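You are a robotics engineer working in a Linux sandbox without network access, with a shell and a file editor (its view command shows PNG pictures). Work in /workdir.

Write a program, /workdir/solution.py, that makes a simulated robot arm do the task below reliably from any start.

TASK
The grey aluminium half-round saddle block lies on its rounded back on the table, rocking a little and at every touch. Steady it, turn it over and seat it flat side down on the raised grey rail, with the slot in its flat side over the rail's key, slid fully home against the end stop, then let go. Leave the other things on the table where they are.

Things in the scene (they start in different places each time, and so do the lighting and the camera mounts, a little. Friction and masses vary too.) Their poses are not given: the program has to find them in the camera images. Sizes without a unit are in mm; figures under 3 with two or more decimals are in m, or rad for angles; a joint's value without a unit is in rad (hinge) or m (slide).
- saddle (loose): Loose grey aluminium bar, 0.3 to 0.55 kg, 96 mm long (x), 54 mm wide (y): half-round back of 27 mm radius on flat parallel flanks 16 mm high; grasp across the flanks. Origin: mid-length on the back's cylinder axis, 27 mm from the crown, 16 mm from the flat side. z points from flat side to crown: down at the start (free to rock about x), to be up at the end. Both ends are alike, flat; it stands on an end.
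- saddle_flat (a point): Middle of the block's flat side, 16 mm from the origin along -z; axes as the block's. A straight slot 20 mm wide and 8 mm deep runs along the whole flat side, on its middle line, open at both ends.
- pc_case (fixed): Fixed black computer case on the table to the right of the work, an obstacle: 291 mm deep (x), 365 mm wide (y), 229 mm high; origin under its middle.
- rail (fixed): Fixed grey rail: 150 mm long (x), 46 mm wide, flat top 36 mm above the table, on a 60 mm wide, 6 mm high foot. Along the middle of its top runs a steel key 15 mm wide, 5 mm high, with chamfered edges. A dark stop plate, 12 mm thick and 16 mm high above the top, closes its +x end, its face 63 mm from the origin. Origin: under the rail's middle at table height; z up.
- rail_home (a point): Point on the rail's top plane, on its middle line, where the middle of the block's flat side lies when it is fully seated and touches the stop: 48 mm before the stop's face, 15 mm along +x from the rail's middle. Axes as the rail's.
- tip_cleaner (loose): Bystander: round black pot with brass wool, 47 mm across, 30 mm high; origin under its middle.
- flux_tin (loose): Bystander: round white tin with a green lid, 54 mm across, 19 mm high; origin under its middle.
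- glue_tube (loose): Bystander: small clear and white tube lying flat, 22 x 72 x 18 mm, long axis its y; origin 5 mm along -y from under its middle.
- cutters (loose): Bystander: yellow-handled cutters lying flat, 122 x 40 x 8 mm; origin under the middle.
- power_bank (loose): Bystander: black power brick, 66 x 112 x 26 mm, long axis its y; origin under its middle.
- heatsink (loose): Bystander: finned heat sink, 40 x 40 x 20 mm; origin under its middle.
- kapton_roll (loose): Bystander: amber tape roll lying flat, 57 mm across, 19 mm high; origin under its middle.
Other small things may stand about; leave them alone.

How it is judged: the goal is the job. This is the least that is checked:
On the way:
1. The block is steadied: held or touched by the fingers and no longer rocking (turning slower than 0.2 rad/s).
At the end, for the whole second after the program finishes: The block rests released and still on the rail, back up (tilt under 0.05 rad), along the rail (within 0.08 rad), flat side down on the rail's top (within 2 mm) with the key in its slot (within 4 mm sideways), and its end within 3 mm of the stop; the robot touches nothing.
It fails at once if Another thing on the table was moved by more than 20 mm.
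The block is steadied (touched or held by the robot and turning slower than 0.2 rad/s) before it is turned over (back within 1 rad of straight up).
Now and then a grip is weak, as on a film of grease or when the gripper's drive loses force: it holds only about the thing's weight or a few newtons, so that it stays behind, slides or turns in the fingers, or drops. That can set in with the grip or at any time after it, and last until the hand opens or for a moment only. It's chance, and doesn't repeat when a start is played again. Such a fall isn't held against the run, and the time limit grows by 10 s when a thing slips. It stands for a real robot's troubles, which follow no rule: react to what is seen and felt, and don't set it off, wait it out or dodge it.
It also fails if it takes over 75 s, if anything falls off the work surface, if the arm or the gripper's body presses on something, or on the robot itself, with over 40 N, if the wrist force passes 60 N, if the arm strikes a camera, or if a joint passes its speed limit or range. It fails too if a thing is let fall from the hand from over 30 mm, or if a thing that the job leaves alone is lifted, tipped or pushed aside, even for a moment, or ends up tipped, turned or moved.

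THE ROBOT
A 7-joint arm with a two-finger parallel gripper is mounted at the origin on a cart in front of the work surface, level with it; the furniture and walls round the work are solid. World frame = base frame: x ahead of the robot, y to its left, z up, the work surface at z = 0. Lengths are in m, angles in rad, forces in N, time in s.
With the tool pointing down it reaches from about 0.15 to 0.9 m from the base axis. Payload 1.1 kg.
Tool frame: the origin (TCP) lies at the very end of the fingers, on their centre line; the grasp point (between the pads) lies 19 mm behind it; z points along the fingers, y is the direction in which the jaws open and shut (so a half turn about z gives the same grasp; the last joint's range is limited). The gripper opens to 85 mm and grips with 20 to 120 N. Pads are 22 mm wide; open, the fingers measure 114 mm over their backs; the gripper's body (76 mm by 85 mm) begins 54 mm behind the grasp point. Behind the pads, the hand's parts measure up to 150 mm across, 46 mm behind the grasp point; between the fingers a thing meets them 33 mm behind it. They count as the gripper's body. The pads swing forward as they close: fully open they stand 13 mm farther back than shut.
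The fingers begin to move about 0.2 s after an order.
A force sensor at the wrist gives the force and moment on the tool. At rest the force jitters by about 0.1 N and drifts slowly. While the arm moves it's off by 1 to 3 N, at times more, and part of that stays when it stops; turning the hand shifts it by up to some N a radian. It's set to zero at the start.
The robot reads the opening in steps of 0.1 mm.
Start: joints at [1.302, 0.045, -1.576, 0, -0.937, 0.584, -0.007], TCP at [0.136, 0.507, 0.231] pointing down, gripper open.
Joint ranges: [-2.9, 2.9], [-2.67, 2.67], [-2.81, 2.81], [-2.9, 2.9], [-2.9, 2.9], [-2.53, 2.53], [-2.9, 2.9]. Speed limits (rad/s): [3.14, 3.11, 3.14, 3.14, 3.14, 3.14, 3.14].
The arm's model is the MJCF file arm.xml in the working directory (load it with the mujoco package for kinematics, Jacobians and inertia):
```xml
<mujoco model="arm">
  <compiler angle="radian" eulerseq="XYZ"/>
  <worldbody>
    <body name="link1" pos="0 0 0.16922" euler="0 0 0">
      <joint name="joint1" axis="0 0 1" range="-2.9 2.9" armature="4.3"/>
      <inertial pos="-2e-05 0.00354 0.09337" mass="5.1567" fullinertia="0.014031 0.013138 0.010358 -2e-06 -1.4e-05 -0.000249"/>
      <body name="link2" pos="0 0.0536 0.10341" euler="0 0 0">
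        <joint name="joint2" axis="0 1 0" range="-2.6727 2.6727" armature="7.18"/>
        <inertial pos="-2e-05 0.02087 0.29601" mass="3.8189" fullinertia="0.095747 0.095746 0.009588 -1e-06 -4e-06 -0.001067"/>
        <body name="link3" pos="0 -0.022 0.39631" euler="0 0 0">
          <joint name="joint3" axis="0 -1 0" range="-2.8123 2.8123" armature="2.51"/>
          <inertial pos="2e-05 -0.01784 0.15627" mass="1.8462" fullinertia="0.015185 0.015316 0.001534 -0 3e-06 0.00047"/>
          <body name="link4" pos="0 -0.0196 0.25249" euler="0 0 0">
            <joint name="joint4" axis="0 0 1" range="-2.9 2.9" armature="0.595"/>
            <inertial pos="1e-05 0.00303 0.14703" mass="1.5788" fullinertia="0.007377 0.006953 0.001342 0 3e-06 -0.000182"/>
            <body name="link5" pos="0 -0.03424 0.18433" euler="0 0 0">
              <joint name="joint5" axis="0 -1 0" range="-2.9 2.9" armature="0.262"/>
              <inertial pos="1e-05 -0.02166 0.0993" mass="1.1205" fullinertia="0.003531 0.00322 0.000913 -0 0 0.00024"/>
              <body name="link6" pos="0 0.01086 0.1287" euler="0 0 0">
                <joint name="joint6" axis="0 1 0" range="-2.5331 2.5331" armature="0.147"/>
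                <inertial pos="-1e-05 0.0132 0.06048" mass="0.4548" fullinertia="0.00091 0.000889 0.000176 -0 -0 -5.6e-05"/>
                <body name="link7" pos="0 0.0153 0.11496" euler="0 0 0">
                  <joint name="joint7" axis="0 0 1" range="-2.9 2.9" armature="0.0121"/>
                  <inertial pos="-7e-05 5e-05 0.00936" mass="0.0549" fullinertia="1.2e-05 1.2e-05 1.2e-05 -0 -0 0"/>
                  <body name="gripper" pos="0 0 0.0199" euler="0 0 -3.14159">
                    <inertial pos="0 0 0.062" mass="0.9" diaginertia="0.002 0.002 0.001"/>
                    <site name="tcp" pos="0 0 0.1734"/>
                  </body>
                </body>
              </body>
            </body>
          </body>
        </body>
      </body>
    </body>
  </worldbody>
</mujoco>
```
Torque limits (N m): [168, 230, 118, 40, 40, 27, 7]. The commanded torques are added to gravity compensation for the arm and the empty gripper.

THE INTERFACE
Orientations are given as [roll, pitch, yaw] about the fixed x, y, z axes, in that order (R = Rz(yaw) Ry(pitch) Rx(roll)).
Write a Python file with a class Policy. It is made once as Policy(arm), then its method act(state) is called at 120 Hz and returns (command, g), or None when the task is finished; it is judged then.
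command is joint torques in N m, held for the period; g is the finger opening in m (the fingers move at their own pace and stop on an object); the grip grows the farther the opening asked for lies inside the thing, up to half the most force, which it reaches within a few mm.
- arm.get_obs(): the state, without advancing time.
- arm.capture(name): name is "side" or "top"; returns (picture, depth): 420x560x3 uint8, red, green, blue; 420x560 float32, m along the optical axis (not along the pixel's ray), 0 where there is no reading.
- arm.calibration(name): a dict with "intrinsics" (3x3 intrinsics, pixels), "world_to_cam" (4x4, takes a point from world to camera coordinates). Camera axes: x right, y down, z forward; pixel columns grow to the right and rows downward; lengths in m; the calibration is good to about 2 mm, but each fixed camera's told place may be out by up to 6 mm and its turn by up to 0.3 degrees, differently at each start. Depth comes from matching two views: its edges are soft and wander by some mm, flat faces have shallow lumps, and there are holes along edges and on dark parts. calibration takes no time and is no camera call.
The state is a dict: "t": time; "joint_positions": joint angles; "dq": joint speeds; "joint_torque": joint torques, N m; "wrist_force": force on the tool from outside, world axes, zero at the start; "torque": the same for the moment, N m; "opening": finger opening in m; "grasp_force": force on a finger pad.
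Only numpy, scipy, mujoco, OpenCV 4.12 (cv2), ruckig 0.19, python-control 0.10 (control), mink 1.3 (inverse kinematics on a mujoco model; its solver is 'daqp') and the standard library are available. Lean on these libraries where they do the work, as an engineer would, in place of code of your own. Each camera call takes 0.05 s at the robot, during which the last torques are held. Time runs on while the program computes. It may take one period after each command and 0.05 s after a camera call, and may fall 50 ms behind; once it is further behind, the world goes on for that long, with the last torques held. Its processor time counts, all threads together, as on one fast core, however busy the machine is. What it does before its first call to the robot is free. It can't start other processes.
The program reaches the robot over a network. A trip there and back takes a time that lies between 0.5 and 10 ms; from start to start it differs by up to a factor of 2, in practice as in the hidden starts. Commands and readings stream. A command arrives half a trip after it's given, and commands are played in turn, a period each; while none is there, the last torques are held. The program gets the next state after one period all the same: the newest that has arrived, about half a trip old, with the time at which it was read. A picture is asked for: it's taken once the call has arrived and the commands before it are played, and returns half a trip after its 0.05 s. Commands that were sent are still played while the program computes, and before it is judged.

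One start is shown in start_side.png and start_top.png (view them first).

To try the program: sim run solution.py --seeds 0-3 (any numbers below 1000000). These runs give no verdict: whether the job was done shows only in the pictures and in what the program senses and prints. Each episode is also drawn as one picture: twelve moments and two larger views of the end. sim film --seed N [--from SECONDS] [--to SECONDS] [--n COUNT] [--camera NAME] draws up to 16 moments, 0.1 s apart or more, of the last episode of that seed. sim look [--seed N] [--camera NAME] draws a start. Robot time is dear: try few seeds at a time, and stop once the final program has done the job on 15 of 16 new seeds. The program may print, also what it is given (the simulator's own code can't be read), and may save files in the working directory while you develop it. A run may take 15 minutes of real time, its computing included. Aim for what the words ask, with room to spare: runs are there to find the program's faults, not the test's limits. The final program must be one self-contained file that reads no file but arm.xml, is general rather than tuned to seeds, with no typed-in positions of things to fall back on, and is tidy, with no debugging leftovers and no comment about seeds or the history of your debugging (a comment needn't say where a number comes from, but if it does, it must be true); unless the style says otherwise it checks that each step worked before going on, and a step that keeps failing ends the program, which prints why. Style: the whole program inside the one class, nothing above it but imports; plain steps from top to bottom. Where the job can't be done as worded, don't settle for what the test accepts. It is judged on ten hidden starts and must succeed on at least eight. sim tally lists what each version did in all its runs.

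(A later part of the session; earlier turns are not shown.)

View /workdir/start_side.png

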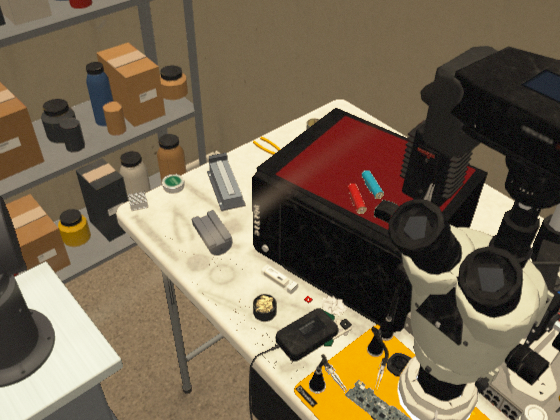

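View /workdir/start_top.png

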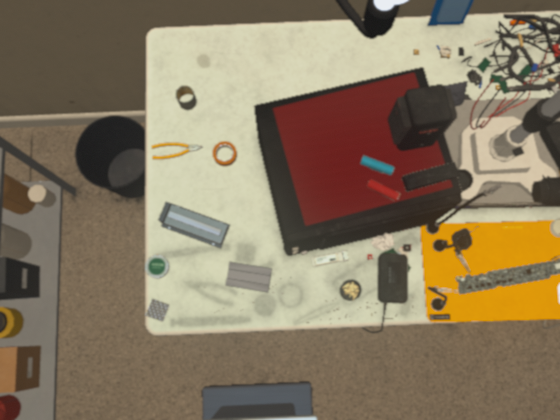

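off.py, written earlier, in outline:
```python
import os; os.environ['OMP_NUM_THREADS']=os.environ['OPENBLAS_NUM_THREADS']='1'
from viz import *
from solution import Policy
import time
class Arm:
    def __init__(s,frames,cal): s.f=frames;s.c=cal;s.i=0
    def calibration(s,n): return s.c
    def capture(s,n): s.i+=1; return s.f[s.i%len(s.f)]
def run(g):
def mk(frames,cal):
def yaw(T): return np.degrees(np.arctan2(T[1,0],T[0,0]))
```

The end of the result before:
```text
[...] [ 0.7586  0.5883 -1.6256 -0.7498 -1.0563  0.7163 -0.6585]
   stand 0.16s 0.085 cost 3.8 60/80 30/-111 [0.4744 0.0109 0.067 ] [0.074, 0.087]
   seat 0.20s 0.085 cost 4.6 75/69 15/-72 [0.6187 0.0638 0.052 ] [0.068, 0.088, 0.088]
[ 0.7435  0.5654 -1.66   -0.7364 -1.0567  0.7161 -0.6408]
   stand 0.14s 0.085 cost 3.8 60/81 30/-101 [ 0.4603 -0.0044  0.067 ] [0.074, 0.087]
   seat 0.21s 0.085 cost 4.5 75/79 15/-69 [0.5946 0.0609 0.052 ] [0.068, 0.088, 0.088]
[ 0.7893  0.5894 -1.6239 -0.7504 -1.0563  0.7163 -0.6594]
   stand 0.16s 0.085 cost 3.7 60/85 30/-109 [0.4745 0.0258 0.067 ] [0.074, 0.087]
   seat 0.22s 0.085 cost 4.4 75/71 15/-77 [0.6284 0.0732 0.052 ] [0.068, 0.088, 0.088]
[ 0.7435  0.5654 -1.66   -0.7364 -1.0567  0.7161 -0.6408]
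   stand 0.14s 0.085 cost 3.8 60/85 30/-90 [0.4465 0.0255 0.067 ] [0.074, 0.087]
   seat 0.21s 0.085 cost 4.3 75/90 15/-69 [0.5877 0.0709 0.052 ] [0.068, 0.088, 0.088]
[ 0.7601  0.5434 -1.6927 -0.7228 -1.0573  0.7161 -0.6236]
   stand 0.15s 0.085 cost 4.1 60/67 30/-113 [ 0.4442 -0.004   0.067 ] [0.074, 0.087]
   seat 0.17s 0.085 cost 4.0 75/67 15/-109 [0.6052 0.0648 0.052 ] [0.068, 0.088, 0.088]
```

```bash
cd /workdir; cat > devtail.py <<'E'

import pickle, time, os
_Base=Policy
class Policy(_Base):
    def __init__(s,arm):
        super().__init__(arm); s.log=[]; s.views=[]; s.said=[]; s.tag='%d'%(time.time()*1000%1e8); print('tag',s.tag)
    def watch(s,n):
        yield from super().watch(n)
        s.views.append(dict(t=s.state['t'],picture=s.picture.astype('f2'),depth=s.depth,eye=s.eye.copy(),q=s.state['joint_positions']))
    def act(s,st):
        r=super().act(st)
        s.log.append(dict(st,qr=s.q.copy(),v=s.dq.copy(),g=s.jaws,held=s.held_width))
        if r is None:
            keep={k:getattr(s,k,None) for k in 'rail eye pixel_to_ray no_block spot'.split()}
            pickle.dump((s.log,s.views,keep),open(f'data/run_{s.tag}.pkl','wb'))
        return r
E
cat solution.py devtail.py > dev.py; sim run dev.py --seeds 0-1
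```

```text
seed 0: ran (28.02 s, 0.67 s of it while the program computed)
  peaks (forces smoothed over 0.04 s; joint_speed as a share of its limit): {'wrist_N': 8.86, 'joint_speed': 0.53}
  printed:
    tag 15698542
      3.7 s  camera corrected by [-4.6 -2.8] mm
      3.8 s  going to stand the block
      6.9 s  gripped 53.3 mm with 67 N
     10.2 s  lowered 21.6 mm
     13.8 s  block at [0.4464 0.0317 0.048 ], crown towards [ 0.03  1.   -0.  ] 0.0027
     13.9 s  going to seat the block
     17.0 s  gripped 52.5 mm with 71 N
     21.9 s  touched down +0.6 mm from the expected height
     22.8 s  slid 12.0 mm to the stop
     26.6 s  block at [0.6242 0.091  0.052 ], crown towards [-0.  0.  1.] 0.0025
     26.6 s  on the rail: gap 1.0, sideways -2.3, height 0.0 mm, turned 0.001 rad
     26.6 s  done: the block is seated against the stop
seed 1: ran (29.81 s, 0.61 s of it while the program computed)
  peaks (forces smoothed over 0.04 s; joint_speed as a share of its limit): {'wrist_N': 9.4, 'joint_speed': 0.54}
  printed:
    tag 15698541
      3.6 s  camera corrected by [-1.1 -9.3] mm
      3.8 s  going to stand the block
      6.8 s  gripped 53.9 mm with 65 N
     10.1 s  lowered 20.0 mm
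     13.7 s  block at [ 4.433e-01 -2.000e-04  4.800e-02], crown towards [ 0.26  0.97 -0.  ] 0.0024
     13.8 s  going to seat the block
     17.1 s  gripped 53.0 mm with 68 N
     22.1 s  touched down +3.4 mm from the expected height
     22.8 s  touched down +3.8 mm from the expected height
     23.8 s  touched down -0.7 mm from the expected height
     24.7 s  slid 10.9 mm to the stop
     28.4 s  block at [0.5983 0.12   0.052 ], crown towards [-0. -0.  1.] 0.0026
     28.4 s  on the rail: gap -0.3, sideways -3.1, height 0.0 mm, turned 0.001 rad
     28.4 s  done: the block is seated against the stop
seed 0 drawn, picture: /workdir/pics/film_15_0.png
seed 1 drawn, picture: /workdir/pics/film_15_1.png
2 run
```

View /workdir/pics/film_15_1.png

```bash
cd /workdir; cat > lg.py <<'E'
from off import *
import sys
def ld(tag):
    log,views,keep=pickle.load(open(f'data/run_{tag}.pkl','rb'))
    p=Policy(None);p.__dict__.update(keep);v,u=np.mgrid[:420,:560];p.rays=np.dstack([u,v,u*0+1])@p.pixel_to_ray.T;p.state={'t':0}
    return p,log,views
def dump(p,log,a,b,k):
    for l in log[::k]:
        if a<=l['t']<=b:
            h=p.hand(l['joint_positions']);r=p.hand(l['qr'])
            print('%.2f'%l['t'],np.round(h[:3,3]*1e3,1),'lean %.0f'%np.degrees(np.arcsin(-h[1,2])),'err',np.round((r-h)[:3,3]*1e3,1),'F',np.round(l['wrist_force'],1),'M',np.round(l['torque'],2),round(l['opening']*1e3,1),round(l['grasp_force']))
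def views(p,vs):
    ims=[]
    for v in vs[2:]:
        p.picture=v['picture'].astype('f4');p.depth=v['depth'];p.watch=lambda n:iter(())
        try:b=run(p.find_block())
        except RuntimeError: b=p.pose(p.spot)
        ims.append(overlay(p,p.block_shape,b,36,7))
    return ims
if __name__=='__main__':
    p,log,vs=ld(sys.argv[1]);dump(p,log,*map(float,sys.argv[2:4]),int(sys.argv[4]))
E
python lg.py 15698541 5.5 26 18
python -c "
from lg import *
o=[]
for t in ('15698542','15698541'):
    p,log,vs=ld(t);ims=views(p,vs);v=vs[1];p.picture=v['picture'].astype('f4');ims.append(overlay(p,p.tips_shape,p.hand(v['q']),18,14));o.append(np.hstack(ims))
cv2.imwrite('pics/h.png',np.vstack(o))"
```

View /workdir/pics/h.png

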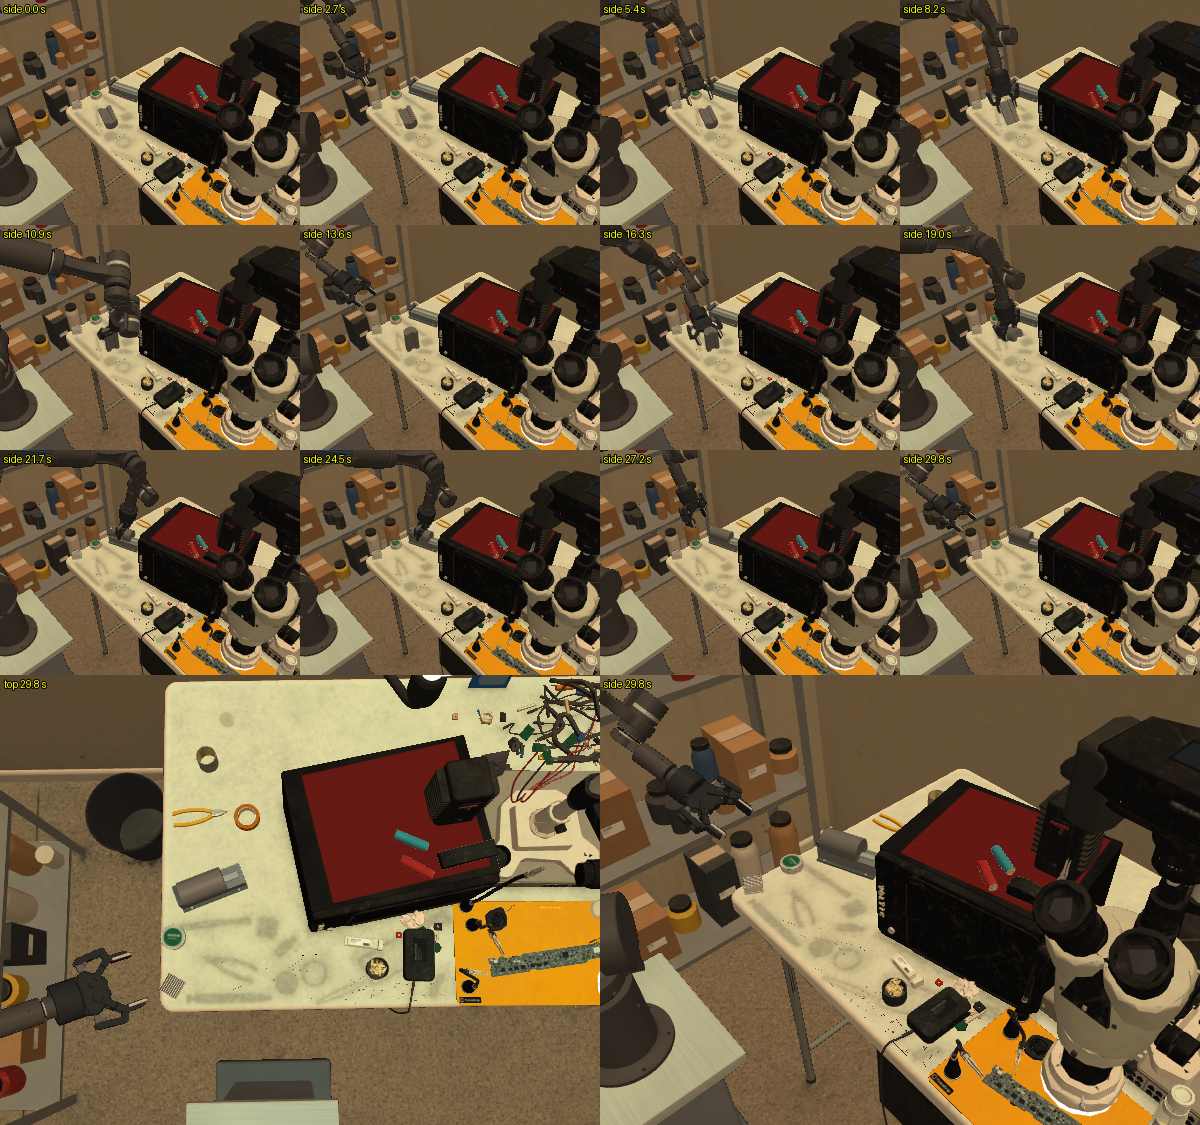

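```text
5.60 [452.7  68.   52.7] lean 55 err [-0.  -0.5 -0.1] F [ 0.1  1.3 -0.4] M [ 0.55 -0.18 -0.  ] 85.0 0
5.75 [448.6  55.5  45.3] lean 55 err [-0.1 -0.3 -0.2] F [ 0.2  1.8 -0.2] M [ 0.53 -0.18 -0.  ] 85.0 0
5.90 [444.5  43.2  37.8] lean 55 err [-0.1 -0.4 -0.2] F [-0.6  1.  -0.2] M [ 0.55 -0.17 -0.  ] 85.0 0
6.05 [441.9  35.5  33.1] lean 55 err [ 0.  -0.1 -0. ] F [ 0.5 -0.2  0.1] M [ 0.54 -0.2   0.01] 85.0 0
6.20 [441.7  35.4  33. ] lean 55 err [ 0.1 -0.1 -0. ] F [0.2 0.7 0.1] M [ 0.55 -0.18 -0.  ] 85.0 0
6.35 [441.7  35.4  33. ] lean 55 err [ 0.1 -0.1 -0. ] F [ 0.2  0.4 -0.1] M [ 0.54 -0.18 -0.  ] 80.5 0
6.50 [441.8  35.3  33.1] lean 55 err [ 0.1 -0.  -0.1] F [-0.7 -0.1  0.8] M [ 0.46 -0.14 -0.04] 59.8 0
6.65 [441.8  35.2  33.3] lean 55 err [ 0.1  0.1 -0.3] F [-0.3  1.   5.2] M [-0.16  0.14 -0.14] 53.9 65
6.80 [441.8  35.2  33.3] lean 55 err [ 0.1  0.1 -0.3] F [-0.1  1.4  5.1] M [-0.16  0.12 -0.11] 53.9 65
6.95 [442.   35.4  34.9] lean 55 err [-0.2 -0.1  0.8] F [-0.9  0.5 -4. ] M [ 1.13 -0.35 -0.02] 53.9 65
7.10 [443.   35.7  52.4] lean 55 err [-1.1 -0.3  2.4] F [-0.4  1.1 -2.8] M [ 1.05 -0.35  0.01] 53.9 65
7.25 [442.2  35.4  71.6] lean 55 err [-0.3 -0.1  0.7] F [ 0.2  0.3 -2.2] M [ 0.95 -0.31  0.01] 53.9 65
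7.40 [442.1  35.5  73.6] lean 55 err [-0.2 -0.2  0.4] F [ 0.6  0.7 -3.6] M [ 1.11 -0.39  0.03] 53.9 65
7.55 [441.7  34.2  75.1] lean 54 err [ 0.2  0.4 -0.8] F [-0.1  0.1 -3.4] M [ 1.05 -0.34 -0.  ] 53.9 65
7.70 [442.   31.8  75.4] lean 49 err [ 0.2  0.1 -0.3] F [-0.2  0.3 -3. ] M [ 0.99 -0.31 -0.  ] 53.9 65
7.85 [442.4  27.8  76.6] lean 41 err [ 0.2  0.1 -0.2] F [-0.9  1.4 -3.2] M [ 0.86 -0.25  0.01] 53.9 65
8.00 [442.7  23.7  77.8] lean 33 err [ 0.3  0.  -0. ] F [-0.6  1.  -2.5] M [ 0.7  -0.18 -0.  ] 53.9 65
8.15 [443.2  19.5  79.2] lean 24 err [ 0.2  0.  -0. ] F [ 0.6 -0.5 -2.8] M [ 0.52 -0.13  0.  ] 53.9 65
8.30 [443.6  15.4  80.5] lean 15 err [0.2 0.1 0. ] F [-0.7  1.5 -2.1] M [ 0.34 -0.08  0.01] 53.9 65
8.45 [444.   11.2  81.9] lean 6 err [0.2 0.  0. ] F [ 1.   0.2 -3.3] M [ 0.12 -0.04  0.  ] 53.9 65
8.60 [444.5   7.1  83.2] lean -4 err [ 0.1 -0.   0. ] F [-0.6  1.3 -3.9] M [-0.09  0.02  0.  ] 53.9 65
8.75 [445.6   2.7  84.7] lean -13 err [-0.6  0.2 -0.1] F [ 0.6 -0.  -3.3] M [-0.29  0.04 -0.  ] 53.9 65
8.90 [445.6  -1.2  85.7] lean -22 err [-0.2  0.1  0.2] F [-0.7 -0.8 -4.7] M [-0.49  0.08 -0.  ] 53.9 65
9.05 [446.   -3.8  86.8] lean -28 err [-0.3  0.1  0. ] F [ 0.8 -0.5 -4. ] M [-0.65  0.09 -0.01] 53.9 65
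9.20 [445.9  -4.5  87. ] lean -30 err [-0.2  0.  -0. ] F [ 0.1  0.2 -3.1] M [-0.61  0.12  0.01] 53.9 65
9.35 [445.4  -4.3  85.8] lean -30 err [ 0.3 -0.2 -0.4] F [-0.3 -0.2 -3. ] M [-0.62  0.1   0.01] 53.9 65
9.50 [445.5  -4.4  81.3] lean -30 err [ 0.2 -0.  -0.4] F [ 0.1 -0.  -3.7] M [-0.64  0.08 -0.02] 53.9 65
9.65 [445.7  -4.6  76.6] lean -30 err [ 0.1  0.1 -0.2] F [ 0.2 -0.3 -3.1] M [-0.63  0.09  0.  ] 53.9 65
9.80 [445.7  -4.5  72.1] lean -30 err [ 0.   0.  -0.2] F [ 0.  -0.5 -2.3] M [-0.63  0.08  0.01] 53.9 65
9.95 [445.7  -4.5  67.5] lean -30 err [ 0.   0.  -0.1] F [ 0.   0.  -3.5] M [-0.63  0.09 -0.  ] 53.9 65
10.10 [445.9  -4.3  67.1] lean -30 err [-0.1 -0.1 -0.1] F [-0.1 -0.1  0.8] M [-0.29  0.19  0.02] 53.9 65
10.25 [445.9  -4.3  67.1] lean -30 err [-0.1 -0.1 -0.1] F [-0.1 -0.2  0.9] M [-0.29  0.19  0.02] 53.9 65
10.40 [445.9  -4.3  67.1] lean -30 err [-0.1 -0.1 -0.1] F [ 0.1  0.1 -0.3] M [-0.32  0.06  0.01] 69.2 0
10.55 [445.9  -4.3  67.1] lean -30 err [-0.1 -0.1 -0. ] F [ 0.2 -0.1 -0.1] M [-0.33  0.05 -0.  ] 84.9 0
10.70 [445.3  -9.   75.3] lean -30 err [-0.2 -0.6  0.8] F [ 0.1  0.1 -0.3] M [-0.33  0.04 -0.01] 85.0 0
10.85 [443.4 -23.2  99.9] lean -30 err [-0.2 -0.6  1. ] F [-1.1  1.4  1. ] M [-0.32  0.05  0.  ] 85.0 0
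11.00 [441.8 -34.6 119.8] lean -30 err [-0.1 -0.3  0.4] F [ 0.  -1.3  0.9] M [-0.34  0.05  0.  ] 85.0 0
11.15 [441.5 -36.5 123.2] lean -30 err [-0.  -0.1  0.1] F [ 0.3 -0.1 -0.6] M [-0.34  0.04 -0.  ] 85.0 0
11.30 [441.5 -36.6 129.3] lean -30 err [ 0.  -0.   0.1] F [-0.4  0.8 -0.5] M [-0.35  0.05  0.  ] 85.0 0
11.45 [441.4 -36.7 145.6] lean -30 err [0.  0.  0.5] F [ 0.2 -0.4 -0. ] M [-0.3   0.05 -0.  ] 85.0 0
11.60 [441.6 -36.6 149.8] lean -30 err [-0.1 -0.1  0.2] F [-0.1  0.1 -0.5] M [-0.34  0.05 -0.  ] 85.0 0
11.75 [440.6 -33.8 150.6] lean -29 err [ 0.5  0.2 -0.5] F [ 0.1 -1.3  0. ] M [-0.37  0.05  0.01] 85.0 0
11.90 [439.1 -19.4 150.2] lean -24 err [ 0.1  0.5 -0.2] F [-0.2 -0.2  1.6] M [-0.32  0.03 -0.01] 85.0 0
12.05 [435.6   7.4 150. ] lean -15 err [ 0.   0.8 -0. ] F [ 2.1 -0.6 -0.3] M [-0.21 -0.01 -0.02] 85.0 0
12.20 [431.4  40.  149.8] lean -3 err [-0.1  0.9  0.2] F [0.1 0.9 1.4] M [-0.04 -0.01 -0.01] 85.0 0
12.35 [427.7  73.2 150. ] lean 8 err [-0.7  0.7  0. ] F [ 1.6 -0.1 -0.8] M [ 0.08  0.   -0.01] 85.0 0
12.50 [423.2 106.1 150. ] lean 19 err [-0.4  0.8 -0. ] F [-1.   0.3  2.6] M [0.2  0.02 0.  ] 85.0 0
12.65 [418.8 139.  150.1] lean 30 err [-0.3  0.8 -0.1] F [0.7 0.2 1.6] M [0.33 0.07 0.  ] 85.0 0
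12.80 [414.3 171.9 150.1] lean 41 err [-0.2  0.8 -0.1] F [ 0.4 -0.   0.5] M [ 0.43  0.11 -0.  ] 85.0 0
12.95 [410.2 203.1 150.1] lean 49 err [-0.2  0.7 -0.1] F [1.1 1.8 1.3] M [0.53 0.16 0.01] 85.0 0
13.10 [407.5 223.6 150.2] lean 54 err [-0.1  0.3 -0.2] F [-0.7  2.4  0.2] M [0.56 0.21 0.02] 85.0 0
13.25 [406.4 231.5 150.2] lean 56 err [ 0.  -0.  -0.2] F [0.4 1.7 0.1] M [ 0.58  0.22 -0.  ] 85.0 0
13.56 [406.4 231.9 150.1] lean 56 err [ 0.  -0.1 -0.1] F [0.3 0.8 0.2] M [ 0.55  0.2  -0.  ] 85.0 0
13.82 [406.4 231.9 150.1] lean 56 err [ 0.  -0.1 -0.1] F [0.2 0.8 0. ] M [0.55 0.21 0.01] 85.0 0
13.97 [408.6 225.6 150.3] lean 57 err [-0.2 -0.3 -0.3] F [-0.5  1.8  0.6] M [ 0.56  0.21 -0.01] 85.0 0
14.12 [416.3 200.3 150.1] lean 62 err [ 0.2 -1.  -0.1] F [-0.1  1.4 -0.1] M [ 0.6   0.17 -0.03] 85.0 0
14.28 [430.1 155.9 150. ] lean 68 err [ 0.4 -1.5  0. ] F [0.  0.1 2.1] M [0.61 0.06 0.  ] 85.0 0
14.43 [445.1 107.4 150. ] lean 71 err [ 0.4 -1.4  0. ] F [ 0.8 -0.  -0.2] M [ 0.62 -0.07  0.04] 85.0 0
14.57 [455.5  74.  150.1] lean 70 err [ 0.2 -0.7 -0.1] F [-0.3  1.2 -0.4] M [ 0.61 -0.15  0.04] 85.0 0
14.72 [459.4  61.  150. ] lean 69 err [ 0.2 -0.1  0. ] F [ 0.4 -0.3 -0.1] M [ 0.61 -0.18  0.04] 85.0 0
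14.88 [459.6  60.4 149.5] lean 69 err [ 0.1  0.1 -0.2] F [0.3 0.4 0.8] M [ 0.59 -0.16 -0.  ] 85.0 0
15.03 [459.4  60.3 135.3] lean 69 err [ 0.3  0.2 -1. ] F [ 0.4 -0.6  1.1] M [ 0.55 -0.16 -0.  ] 85.0 0
15.18 [459.6  60.4 101.6] lean 69 err [ 0.   0.  -1.3] F [-0.   0.1 -1.1] M [ 0.63 -0.17 -0.  ] 85.0 0
15.32 [459.6  60.4  72.8] lean 69 err [ 0.  -0.  -0.7] F [ 0.5  0.3 -1.8] M [ 0.67 -0.19  0.01] 85.0 0
15.47 [459.6  60.4  65. ] lean 69 err [ 0.1  0.  -0.2] F [ 0.1  0.2 -0.3] M [ 0.64 -0.18 -0.01] 85.0 0
15.62 [459.   58.2  63.8] lean 69 err [-0.  -0.3  0.3] F [-0.   1.4 -0. ] M [ 0.62 -0.17  0.02] 85.0 0
15.78 [455.5  45.5  60.3] lean 69 err [-0.  -0.6  0.2] F [ 0.4  0.8 -1.5] M [ 0.62 -0.17  0.01] 85.0 0
15.93 [451.8  31.4  56.6] lean 69 err [-0.1 -0.5 -0. ] F [0.7 0.8 0.1] M [ 0.62 -0.17 -0.  ] 85.0 0
16.07 [448.   17.3  52.8] lean 69 err [-0.1 -0.4 -0.1] F [-0.5 -0.2 -0.9] M [ 0.61 -0.16  0.  ] 85.0 0
16.23 [444.3   3.7  49.1] lean 69 err [-0.1 -0.3 -0.1] F [-0.5  0.4 -0.3] M [ 0.62 -0.16  0.01] 85.0 0
16.38 [443.2  -0.1  48.1] lean 69 err [ 0.1 -0.1 -0.1] F [0.4 0.7 0.3] M [ 0.59 -0.16  0.01] 85.0 0
16.52 [443.2  -0.1  48.1] lean 69 err [ 0.1 -0.1 -0.1] F [ 0.2  0.6 -0.2] M [ 0.6  -0.16 -0.  ] 85.0 0
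16.68 [443.2  -0.1  48.1] lean 69 err [ 0.1 -0.1 -0.1] F [ 0.1  0.5 -0.1] M [ 0.61 -0.17  0.01] 72.8 0
16.82 [443.3  -0.2  48.2] lean 69 err [ 0.   0.  -0.2] F [-0.7  2.   5.1] M [-0.18  0.21 -0.19] 53.0 68
16.98 [443.3  -0.2  48.2] lean 69 err [ 0.   0.  -0.2] F [-0.2  1.7  5.1] M [-0.16  0.17 -0.11] 53.0 68
17.12 [443.3  -0.2  48.2] lean 69 err [ 0.   0.  -0.2] F [0.4 1.8 4.2] M [-0.02  0.06  0.  ] 53.0 68
17.27 [444.   -0.1  52.7] lean 69 err [-0.7 -0.1  2. ] F [ 0.2  0.1 -4.5] M [ 1.18 -0.33  0.01] 53.0 68
17.43 [443.9  -0.3  65.7] lean 69 err [-0.6  0.1  1.4] F [-0.1  0.3 -2.5] M [ 1.   -0.28  0.  ] 53.0 68
17.57 [443.7  -0.1  67.1] lean 69 err [-0.4 -0.1  0.9] F [ 0.2  0.8 -4.2] M [ 1.2  -0.31 -0.01] 53.0 68
17.73 [443.1  -0.5  69.4] lean 68 err [ 0.1  0.4 -1. ] F [ 0.6  1.8 -3.4] M [ 1.12 -0.28  0.  ] 53.0 68
17.88 [443.2  -0.1  70.1] lean 65 err [ 0.1 -0.1 -0.4] F [ 1.1  0.8 -3. ] M [ 1.1  -0.25  0.02] 53.0 68
18.02 [443.1  -0.3  71.6] lean 58 err [ 0.2  0.1 -0.2] F [ 0.5  1.  -3.4] M [ 1.   -0.16  0.  ] 53.0 68
18.18 [443.2  -0.3  73.4] lean 51 err [ 0.1  0.1 -0.1] F [ 0.4  0.7 -2.7] M [ 0.91 -0.1   0.01] 53.0 68
18.32 [443.1  -0.3  75.2] lean 43 err [ 0.2  0.1 -0. ] F [ 0.7  0.9 -3.2] M [ 0.81 -0.02 -0.  ] 53.0 68
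18.48 [443.1  -0.3  77.1] lean 34 err [0.2 0.1 0. ] F [-0.2  0.6 -2.3] M [ 0.69  0.02 -0.01] 53.0 68
18.62 [443.1  -0.3  78.9] lean 26 err [0.2 0.2 0. ] F [-0.3 -0.1 -3.5] M [ 0.53  0.04 -0.  ] 53.0 68
18.77 [443.1  -0.4  80.8] lean 17 err [0.2 0.2 0. ] F [-0.9  1.1 -2.3] M [ 0.33  0.04 -0.01] 53.0 68
18.93 [443.   -0.3  82.4] lean 9 err [0.2 0.2 0.3] F [ 0.1  0.4 -3.2] M [ 0.18  0.05 -0.01] 53.0 68
19.07 [443.8  -0.3  84.6] lean 1 err [-0.5  0.1 -0. ] F [-0.4 -0.5 -3.7] M [-0.    0.02 -0.  ] 53.0 68
19.23 [443.6  -0.3  86.4] lean -7 err [-0.3  0.1 -0. ] F [ 0.6 -0.5 -3. ] M [-0.19 -0.04  0.  ] 53.0 68
19.38 [443.6  -0.1  87.7] lean -12 err [-0.2 -0.  -0. ] F [ 0.4 -0.7 -3.4] M [-0.3  -0.09 -0.01] 53.0 68
19.52 [443.4  -0.1  88.1] lean -14 err [-0.2 -0.  -0.1] F [ 0.3 -0.3 -3.4] M [-0.32 -0.12 -0.  ] 53.0 68
19.68 [444.3   0.2  88. ] lean -14 err [0.  0.3 0. ] F [-1.3 -1.  -3.1] M [-0.37 -0.04  0.02] 53.0 68
19.82 [457.3  10.3  88.1] lean -14 err [ 1.3  0.3 -0.1] F [ 0.9 -0.9 -2.9] M [-0.32 -0.03  0.03] 53.0 68
19.98 [481.3  27.2  88.1] lean -14 err [ 1.5  0.4 -0.1] F [-0.8  0.2 -3.1] M [-0.28 -0.11  0.  ] 53.0 68
20.12 [506.3  44.4  88.1] lean -14 err [ 1.1  0.4 -0.1] F [-0.8  1.1 -2.8] M [-0.27 -0.11 -0.  ] 53.0 68
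20.27 [532.   61.4  87.9] lean -14 err [-0.1  0.6  0.1] F [ 0.5  1.5 -3.2] M [-0.29 -0.11  0.01] 53.0 68
20.43 [556.4  78.8  87.9] lean -14 err [0.1 0.5 0.1] F [ 1.4  1.3 -4.5] M [-0.31 -0.1  -0.01] 53.0 68
20.57 [580.4  96.   88. ] lean -14 err [0.5 0.5 0. ] F [-0.1 -0.5 -3.3] M [-0.28 -0.12 -0.01] 53.0 68
20.73 [597.  107.6  88. ] lean -14 err [0.2 0.3 0. ] F [ 1.2  0.6 -3.2] M [-0.22 -0.19 -0.02] 53.0 68
20.88 [599.4 109.   88. ] lean -14 err [-0.4  0.2  0. ] F [-0.2 -0.2 -3.4] M [-0.3  -0.09  0.01] 53.0 68
21.02 [598.3 109.3  84.8] lean -14 err [ 0.8 -0.1 -0.4] F [ 0.2  0.4 -3.2] M [-0.29 -0.08 -0.  ] 53.0 68
21.18 [598.8 109.2  80.1] lean -14 err [ 0.2 -0.  -0.2] F [ 0.2  0.2 -3.8] M [-0.29 -0.11 -0.02] 53.0 68
21.32 [599.  109.1  75.5] lean -14 err [ 0.1  0.1 -0.1] F [ 0.2  0.1 -3.4] M [-0.3  -0.12 -0.01] 53.0 68
21.48 [599.  109.2  71. ] lean -14 err [ 0.   0.  -0.1] F [ 0.2  0.4 -3.5] M [-0.29 -0.1   0.  ] 53.0 68
21.62 [599.  109.2  66.5] lean -14 err [-0.   0.  -0.1] F [ 0.  -0.2 -3.5] M [-0.29 -0.11  0.  ] 53.0 68
21.77 [599.  109.2  62. ] lean -14 err [-0.  -0.  -0.1] F [ 0.7  0.1 -3.3] M [-0.3  -0.11 -0.01] 53.0 68
21.93 [599.  109.2  57.5] lean -14 err [-0.  -0.  -0.1] F [-0.  -0.1 -3.4] M [-0.29 -0.1  -0.  ] 53.0 68
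22.07 [599.2 109.3  55.5] lean -14 err [-0.2 -0.1 -0.1] F [ 1.7  0.7 -1.7] M [-0.17 -0.34 -0.05] 53.0 68
22.23 [599.2 109.3  56.5] lean -14 err [-0.2 -0.1  0.7] F [ 0.9  0.2 -3.4] M [-0.29 -0.12 -0.01] 53.0 68
22.38 [599.3 109.4  57.9] lean -14 err [-0.4 -0.2  0.6] F [ 0.  -0.1 -4. ] M [-0.31 -0.09  0.  ] 53.0 68
22.52 [596.6 108.7  58.6] lean -14 err [-0.4 -0.6 -0.2] F [-0.  -0.3 -3.1] M [-0.33 -0.08  0.  ] 53.0 68
22.68 [595.4 108.5  57.1] lean -14 err [ 0.8 -0.4 -0.6] F [ 0.4 -0.1 -3. ] M [-0.3  -0.08  0.01] 53.0 68
22.82 [595.3 108.4  55.9] lean -14 err [-0.1  0.  -0.1] F [ 0.9  0.2 -0.6] M [-0.23 -0.18 -0.03] 53.0 68
22.98 [594.9 108.5  57.7] lean -14 err [ 0.3 -0.1  0.5] F [ 0.4  0.2 -2.5] M [-0.29 -0.1  -0.  ] 53.0 68
23.12 [595.6 108.6  58.7] lean -14 err [0.1 0.  0.1] F [-1.2  0.2 -3.8] M [-0.29 -0.02  0.02] 53.0 68
23.27 [601.8 110.   59. ] lean -14 err [-0.4  0.1 -0.2] F [ 0.7  0.6 -3.2] M [-0.27 -0.17 -0.03] 53.0 68
23.43 [602.  110.2  58.3] lean -14 err [-0.2  0.  -0.2] F [ 0.5  0.5 -2.9] M [-0.28 -0.14 -0.02] 53.0 68
23.57 [600.8 110.2  54.1] lean -14 err [ 1.  -0.  -0.4] F [-0.3  0.3 -3. ] M [-0.3  -0.1  -0.01] 53.0 68
23.73 [602.6 110.1  51.4] lean -14 err [-0.1 -0.  -0.2] F [1.  0.5 4.3] M [ 0.16 -0.34 -0.05] 53.0 68
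23.88 [602.5 110.1  51.5] lean -14 err [-0.  -0.   0.5] F [ 0.6  0.3 -1.9] M [-0.25 -0.18 -0.02] 53.0 68
24.02 [602.5 110.8  51.9] lean -14 err [-0.3  0.   0.3] F [ 0.9  0.6 -3.3] M [-0.3  -0.16 -0.01] 53.0 68
24.18 [601.  113.4  52.3] lean -14 err [ 0.1  0.2 -0.1] F [ 1.2  0.4 -1.8] M [-0.26 -0.3  -0.02] 53.0 68
24.32 [600.  116.   52.3] lean -14 err [ 0.1  0.4 -0.1] F [ 2.9 -0.2 -0.9] M [-0.14 -0.54 -0.12] 53.0 68
24.48 [598.9 119.   52.3] lean -14 err [ 0.1  0.3 -0. ] F [ 2.5  0.4 -1.4] M [-0.16 -0.47 -0.11] 53.0 68
24.62 [598.6 120.2  52.2] lean -14 err [-0.   0.1  0. ] F [ 1.4 -1.8 -3. ] M [-0.61 -0.32 -0.03] 53.0 68
24.77 [598.7 120.2  52. ] lean -14 err [-0.1  0.1 -0.5] F [ 2.6 -1.5 -1.1] M [-0.49 -0.43 -0.03] 53.0 68
24.93 [598.7 120.2  51.4] lean -14 err [ 0.  0. -0.] F [ 0.6 -1.1  6.2] M [-0.04 -0.21  0.05] 53.0 69
25.07 [598.7 120.2  51.4] lean -14 err [ 0.  0. -0.] F [ 0.7 -1.2  6.3] M [-0.05 -0.22  0.04] 53.0 69
25.23 [598.6 120.2  51.3] lean -14 err [ 0.1 -0.   0. ] F [0.6 0.2 0.9] M [-0.15 -0.08 -0.01] 61.2 0
25.38 [598.6 120.2  51.3] lean -14 err [ 0.1 -0.   0.1] F [ 0.2  0.4 -0.3] M [-0.16 -0.05 -0.01] 81.6 0
25.52 [599.  119.9  54.7] lean -14 err [ 0.1 -0.6  0.4] F [ 0.2 -0.1 -1.7] M [-0.17 -0.06 -0.  ] 85.0 0
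25.68 [601.1 114.3  76.6] lean -14 err [-0.  -0.6  0.9] F [ 0.7 -0.6 -1.1] M [-0.15 -0.06 -0.01] 85.0 0
25.82 [603.6 107.2 104.1] lean -14 err [ 0.  -0.3  0.7] F [0.8 0.1 1.4] M [-0.16 -0.06 -0.  ] 85.0 0
25.98 [604.5 104.9 114.1] lean -14 err [ 0.  -0.3  0. ] F [0.3 0.2 0.3] M [-0.16 -0.03 -0.01] 85.0 0
  0.0 s  block at [0.4464 0.0317 0.048 ], crown towards [ 0.03  1.   -0.  ] 0.0027
  0.0 s  block at [0.6242 0.091  0.052 ], crown towards [-0.  0.  1.] 0.0025
  0.0 s  block at [ 0.4433 -0.0002  0.048 ], crown towards [ 0.26  0.97 -0.  ] 0.0024
  0.0 s  block at [0.5983 0.12   0.052 ], crown towards [-0. -0.  1.] 0.0026
```

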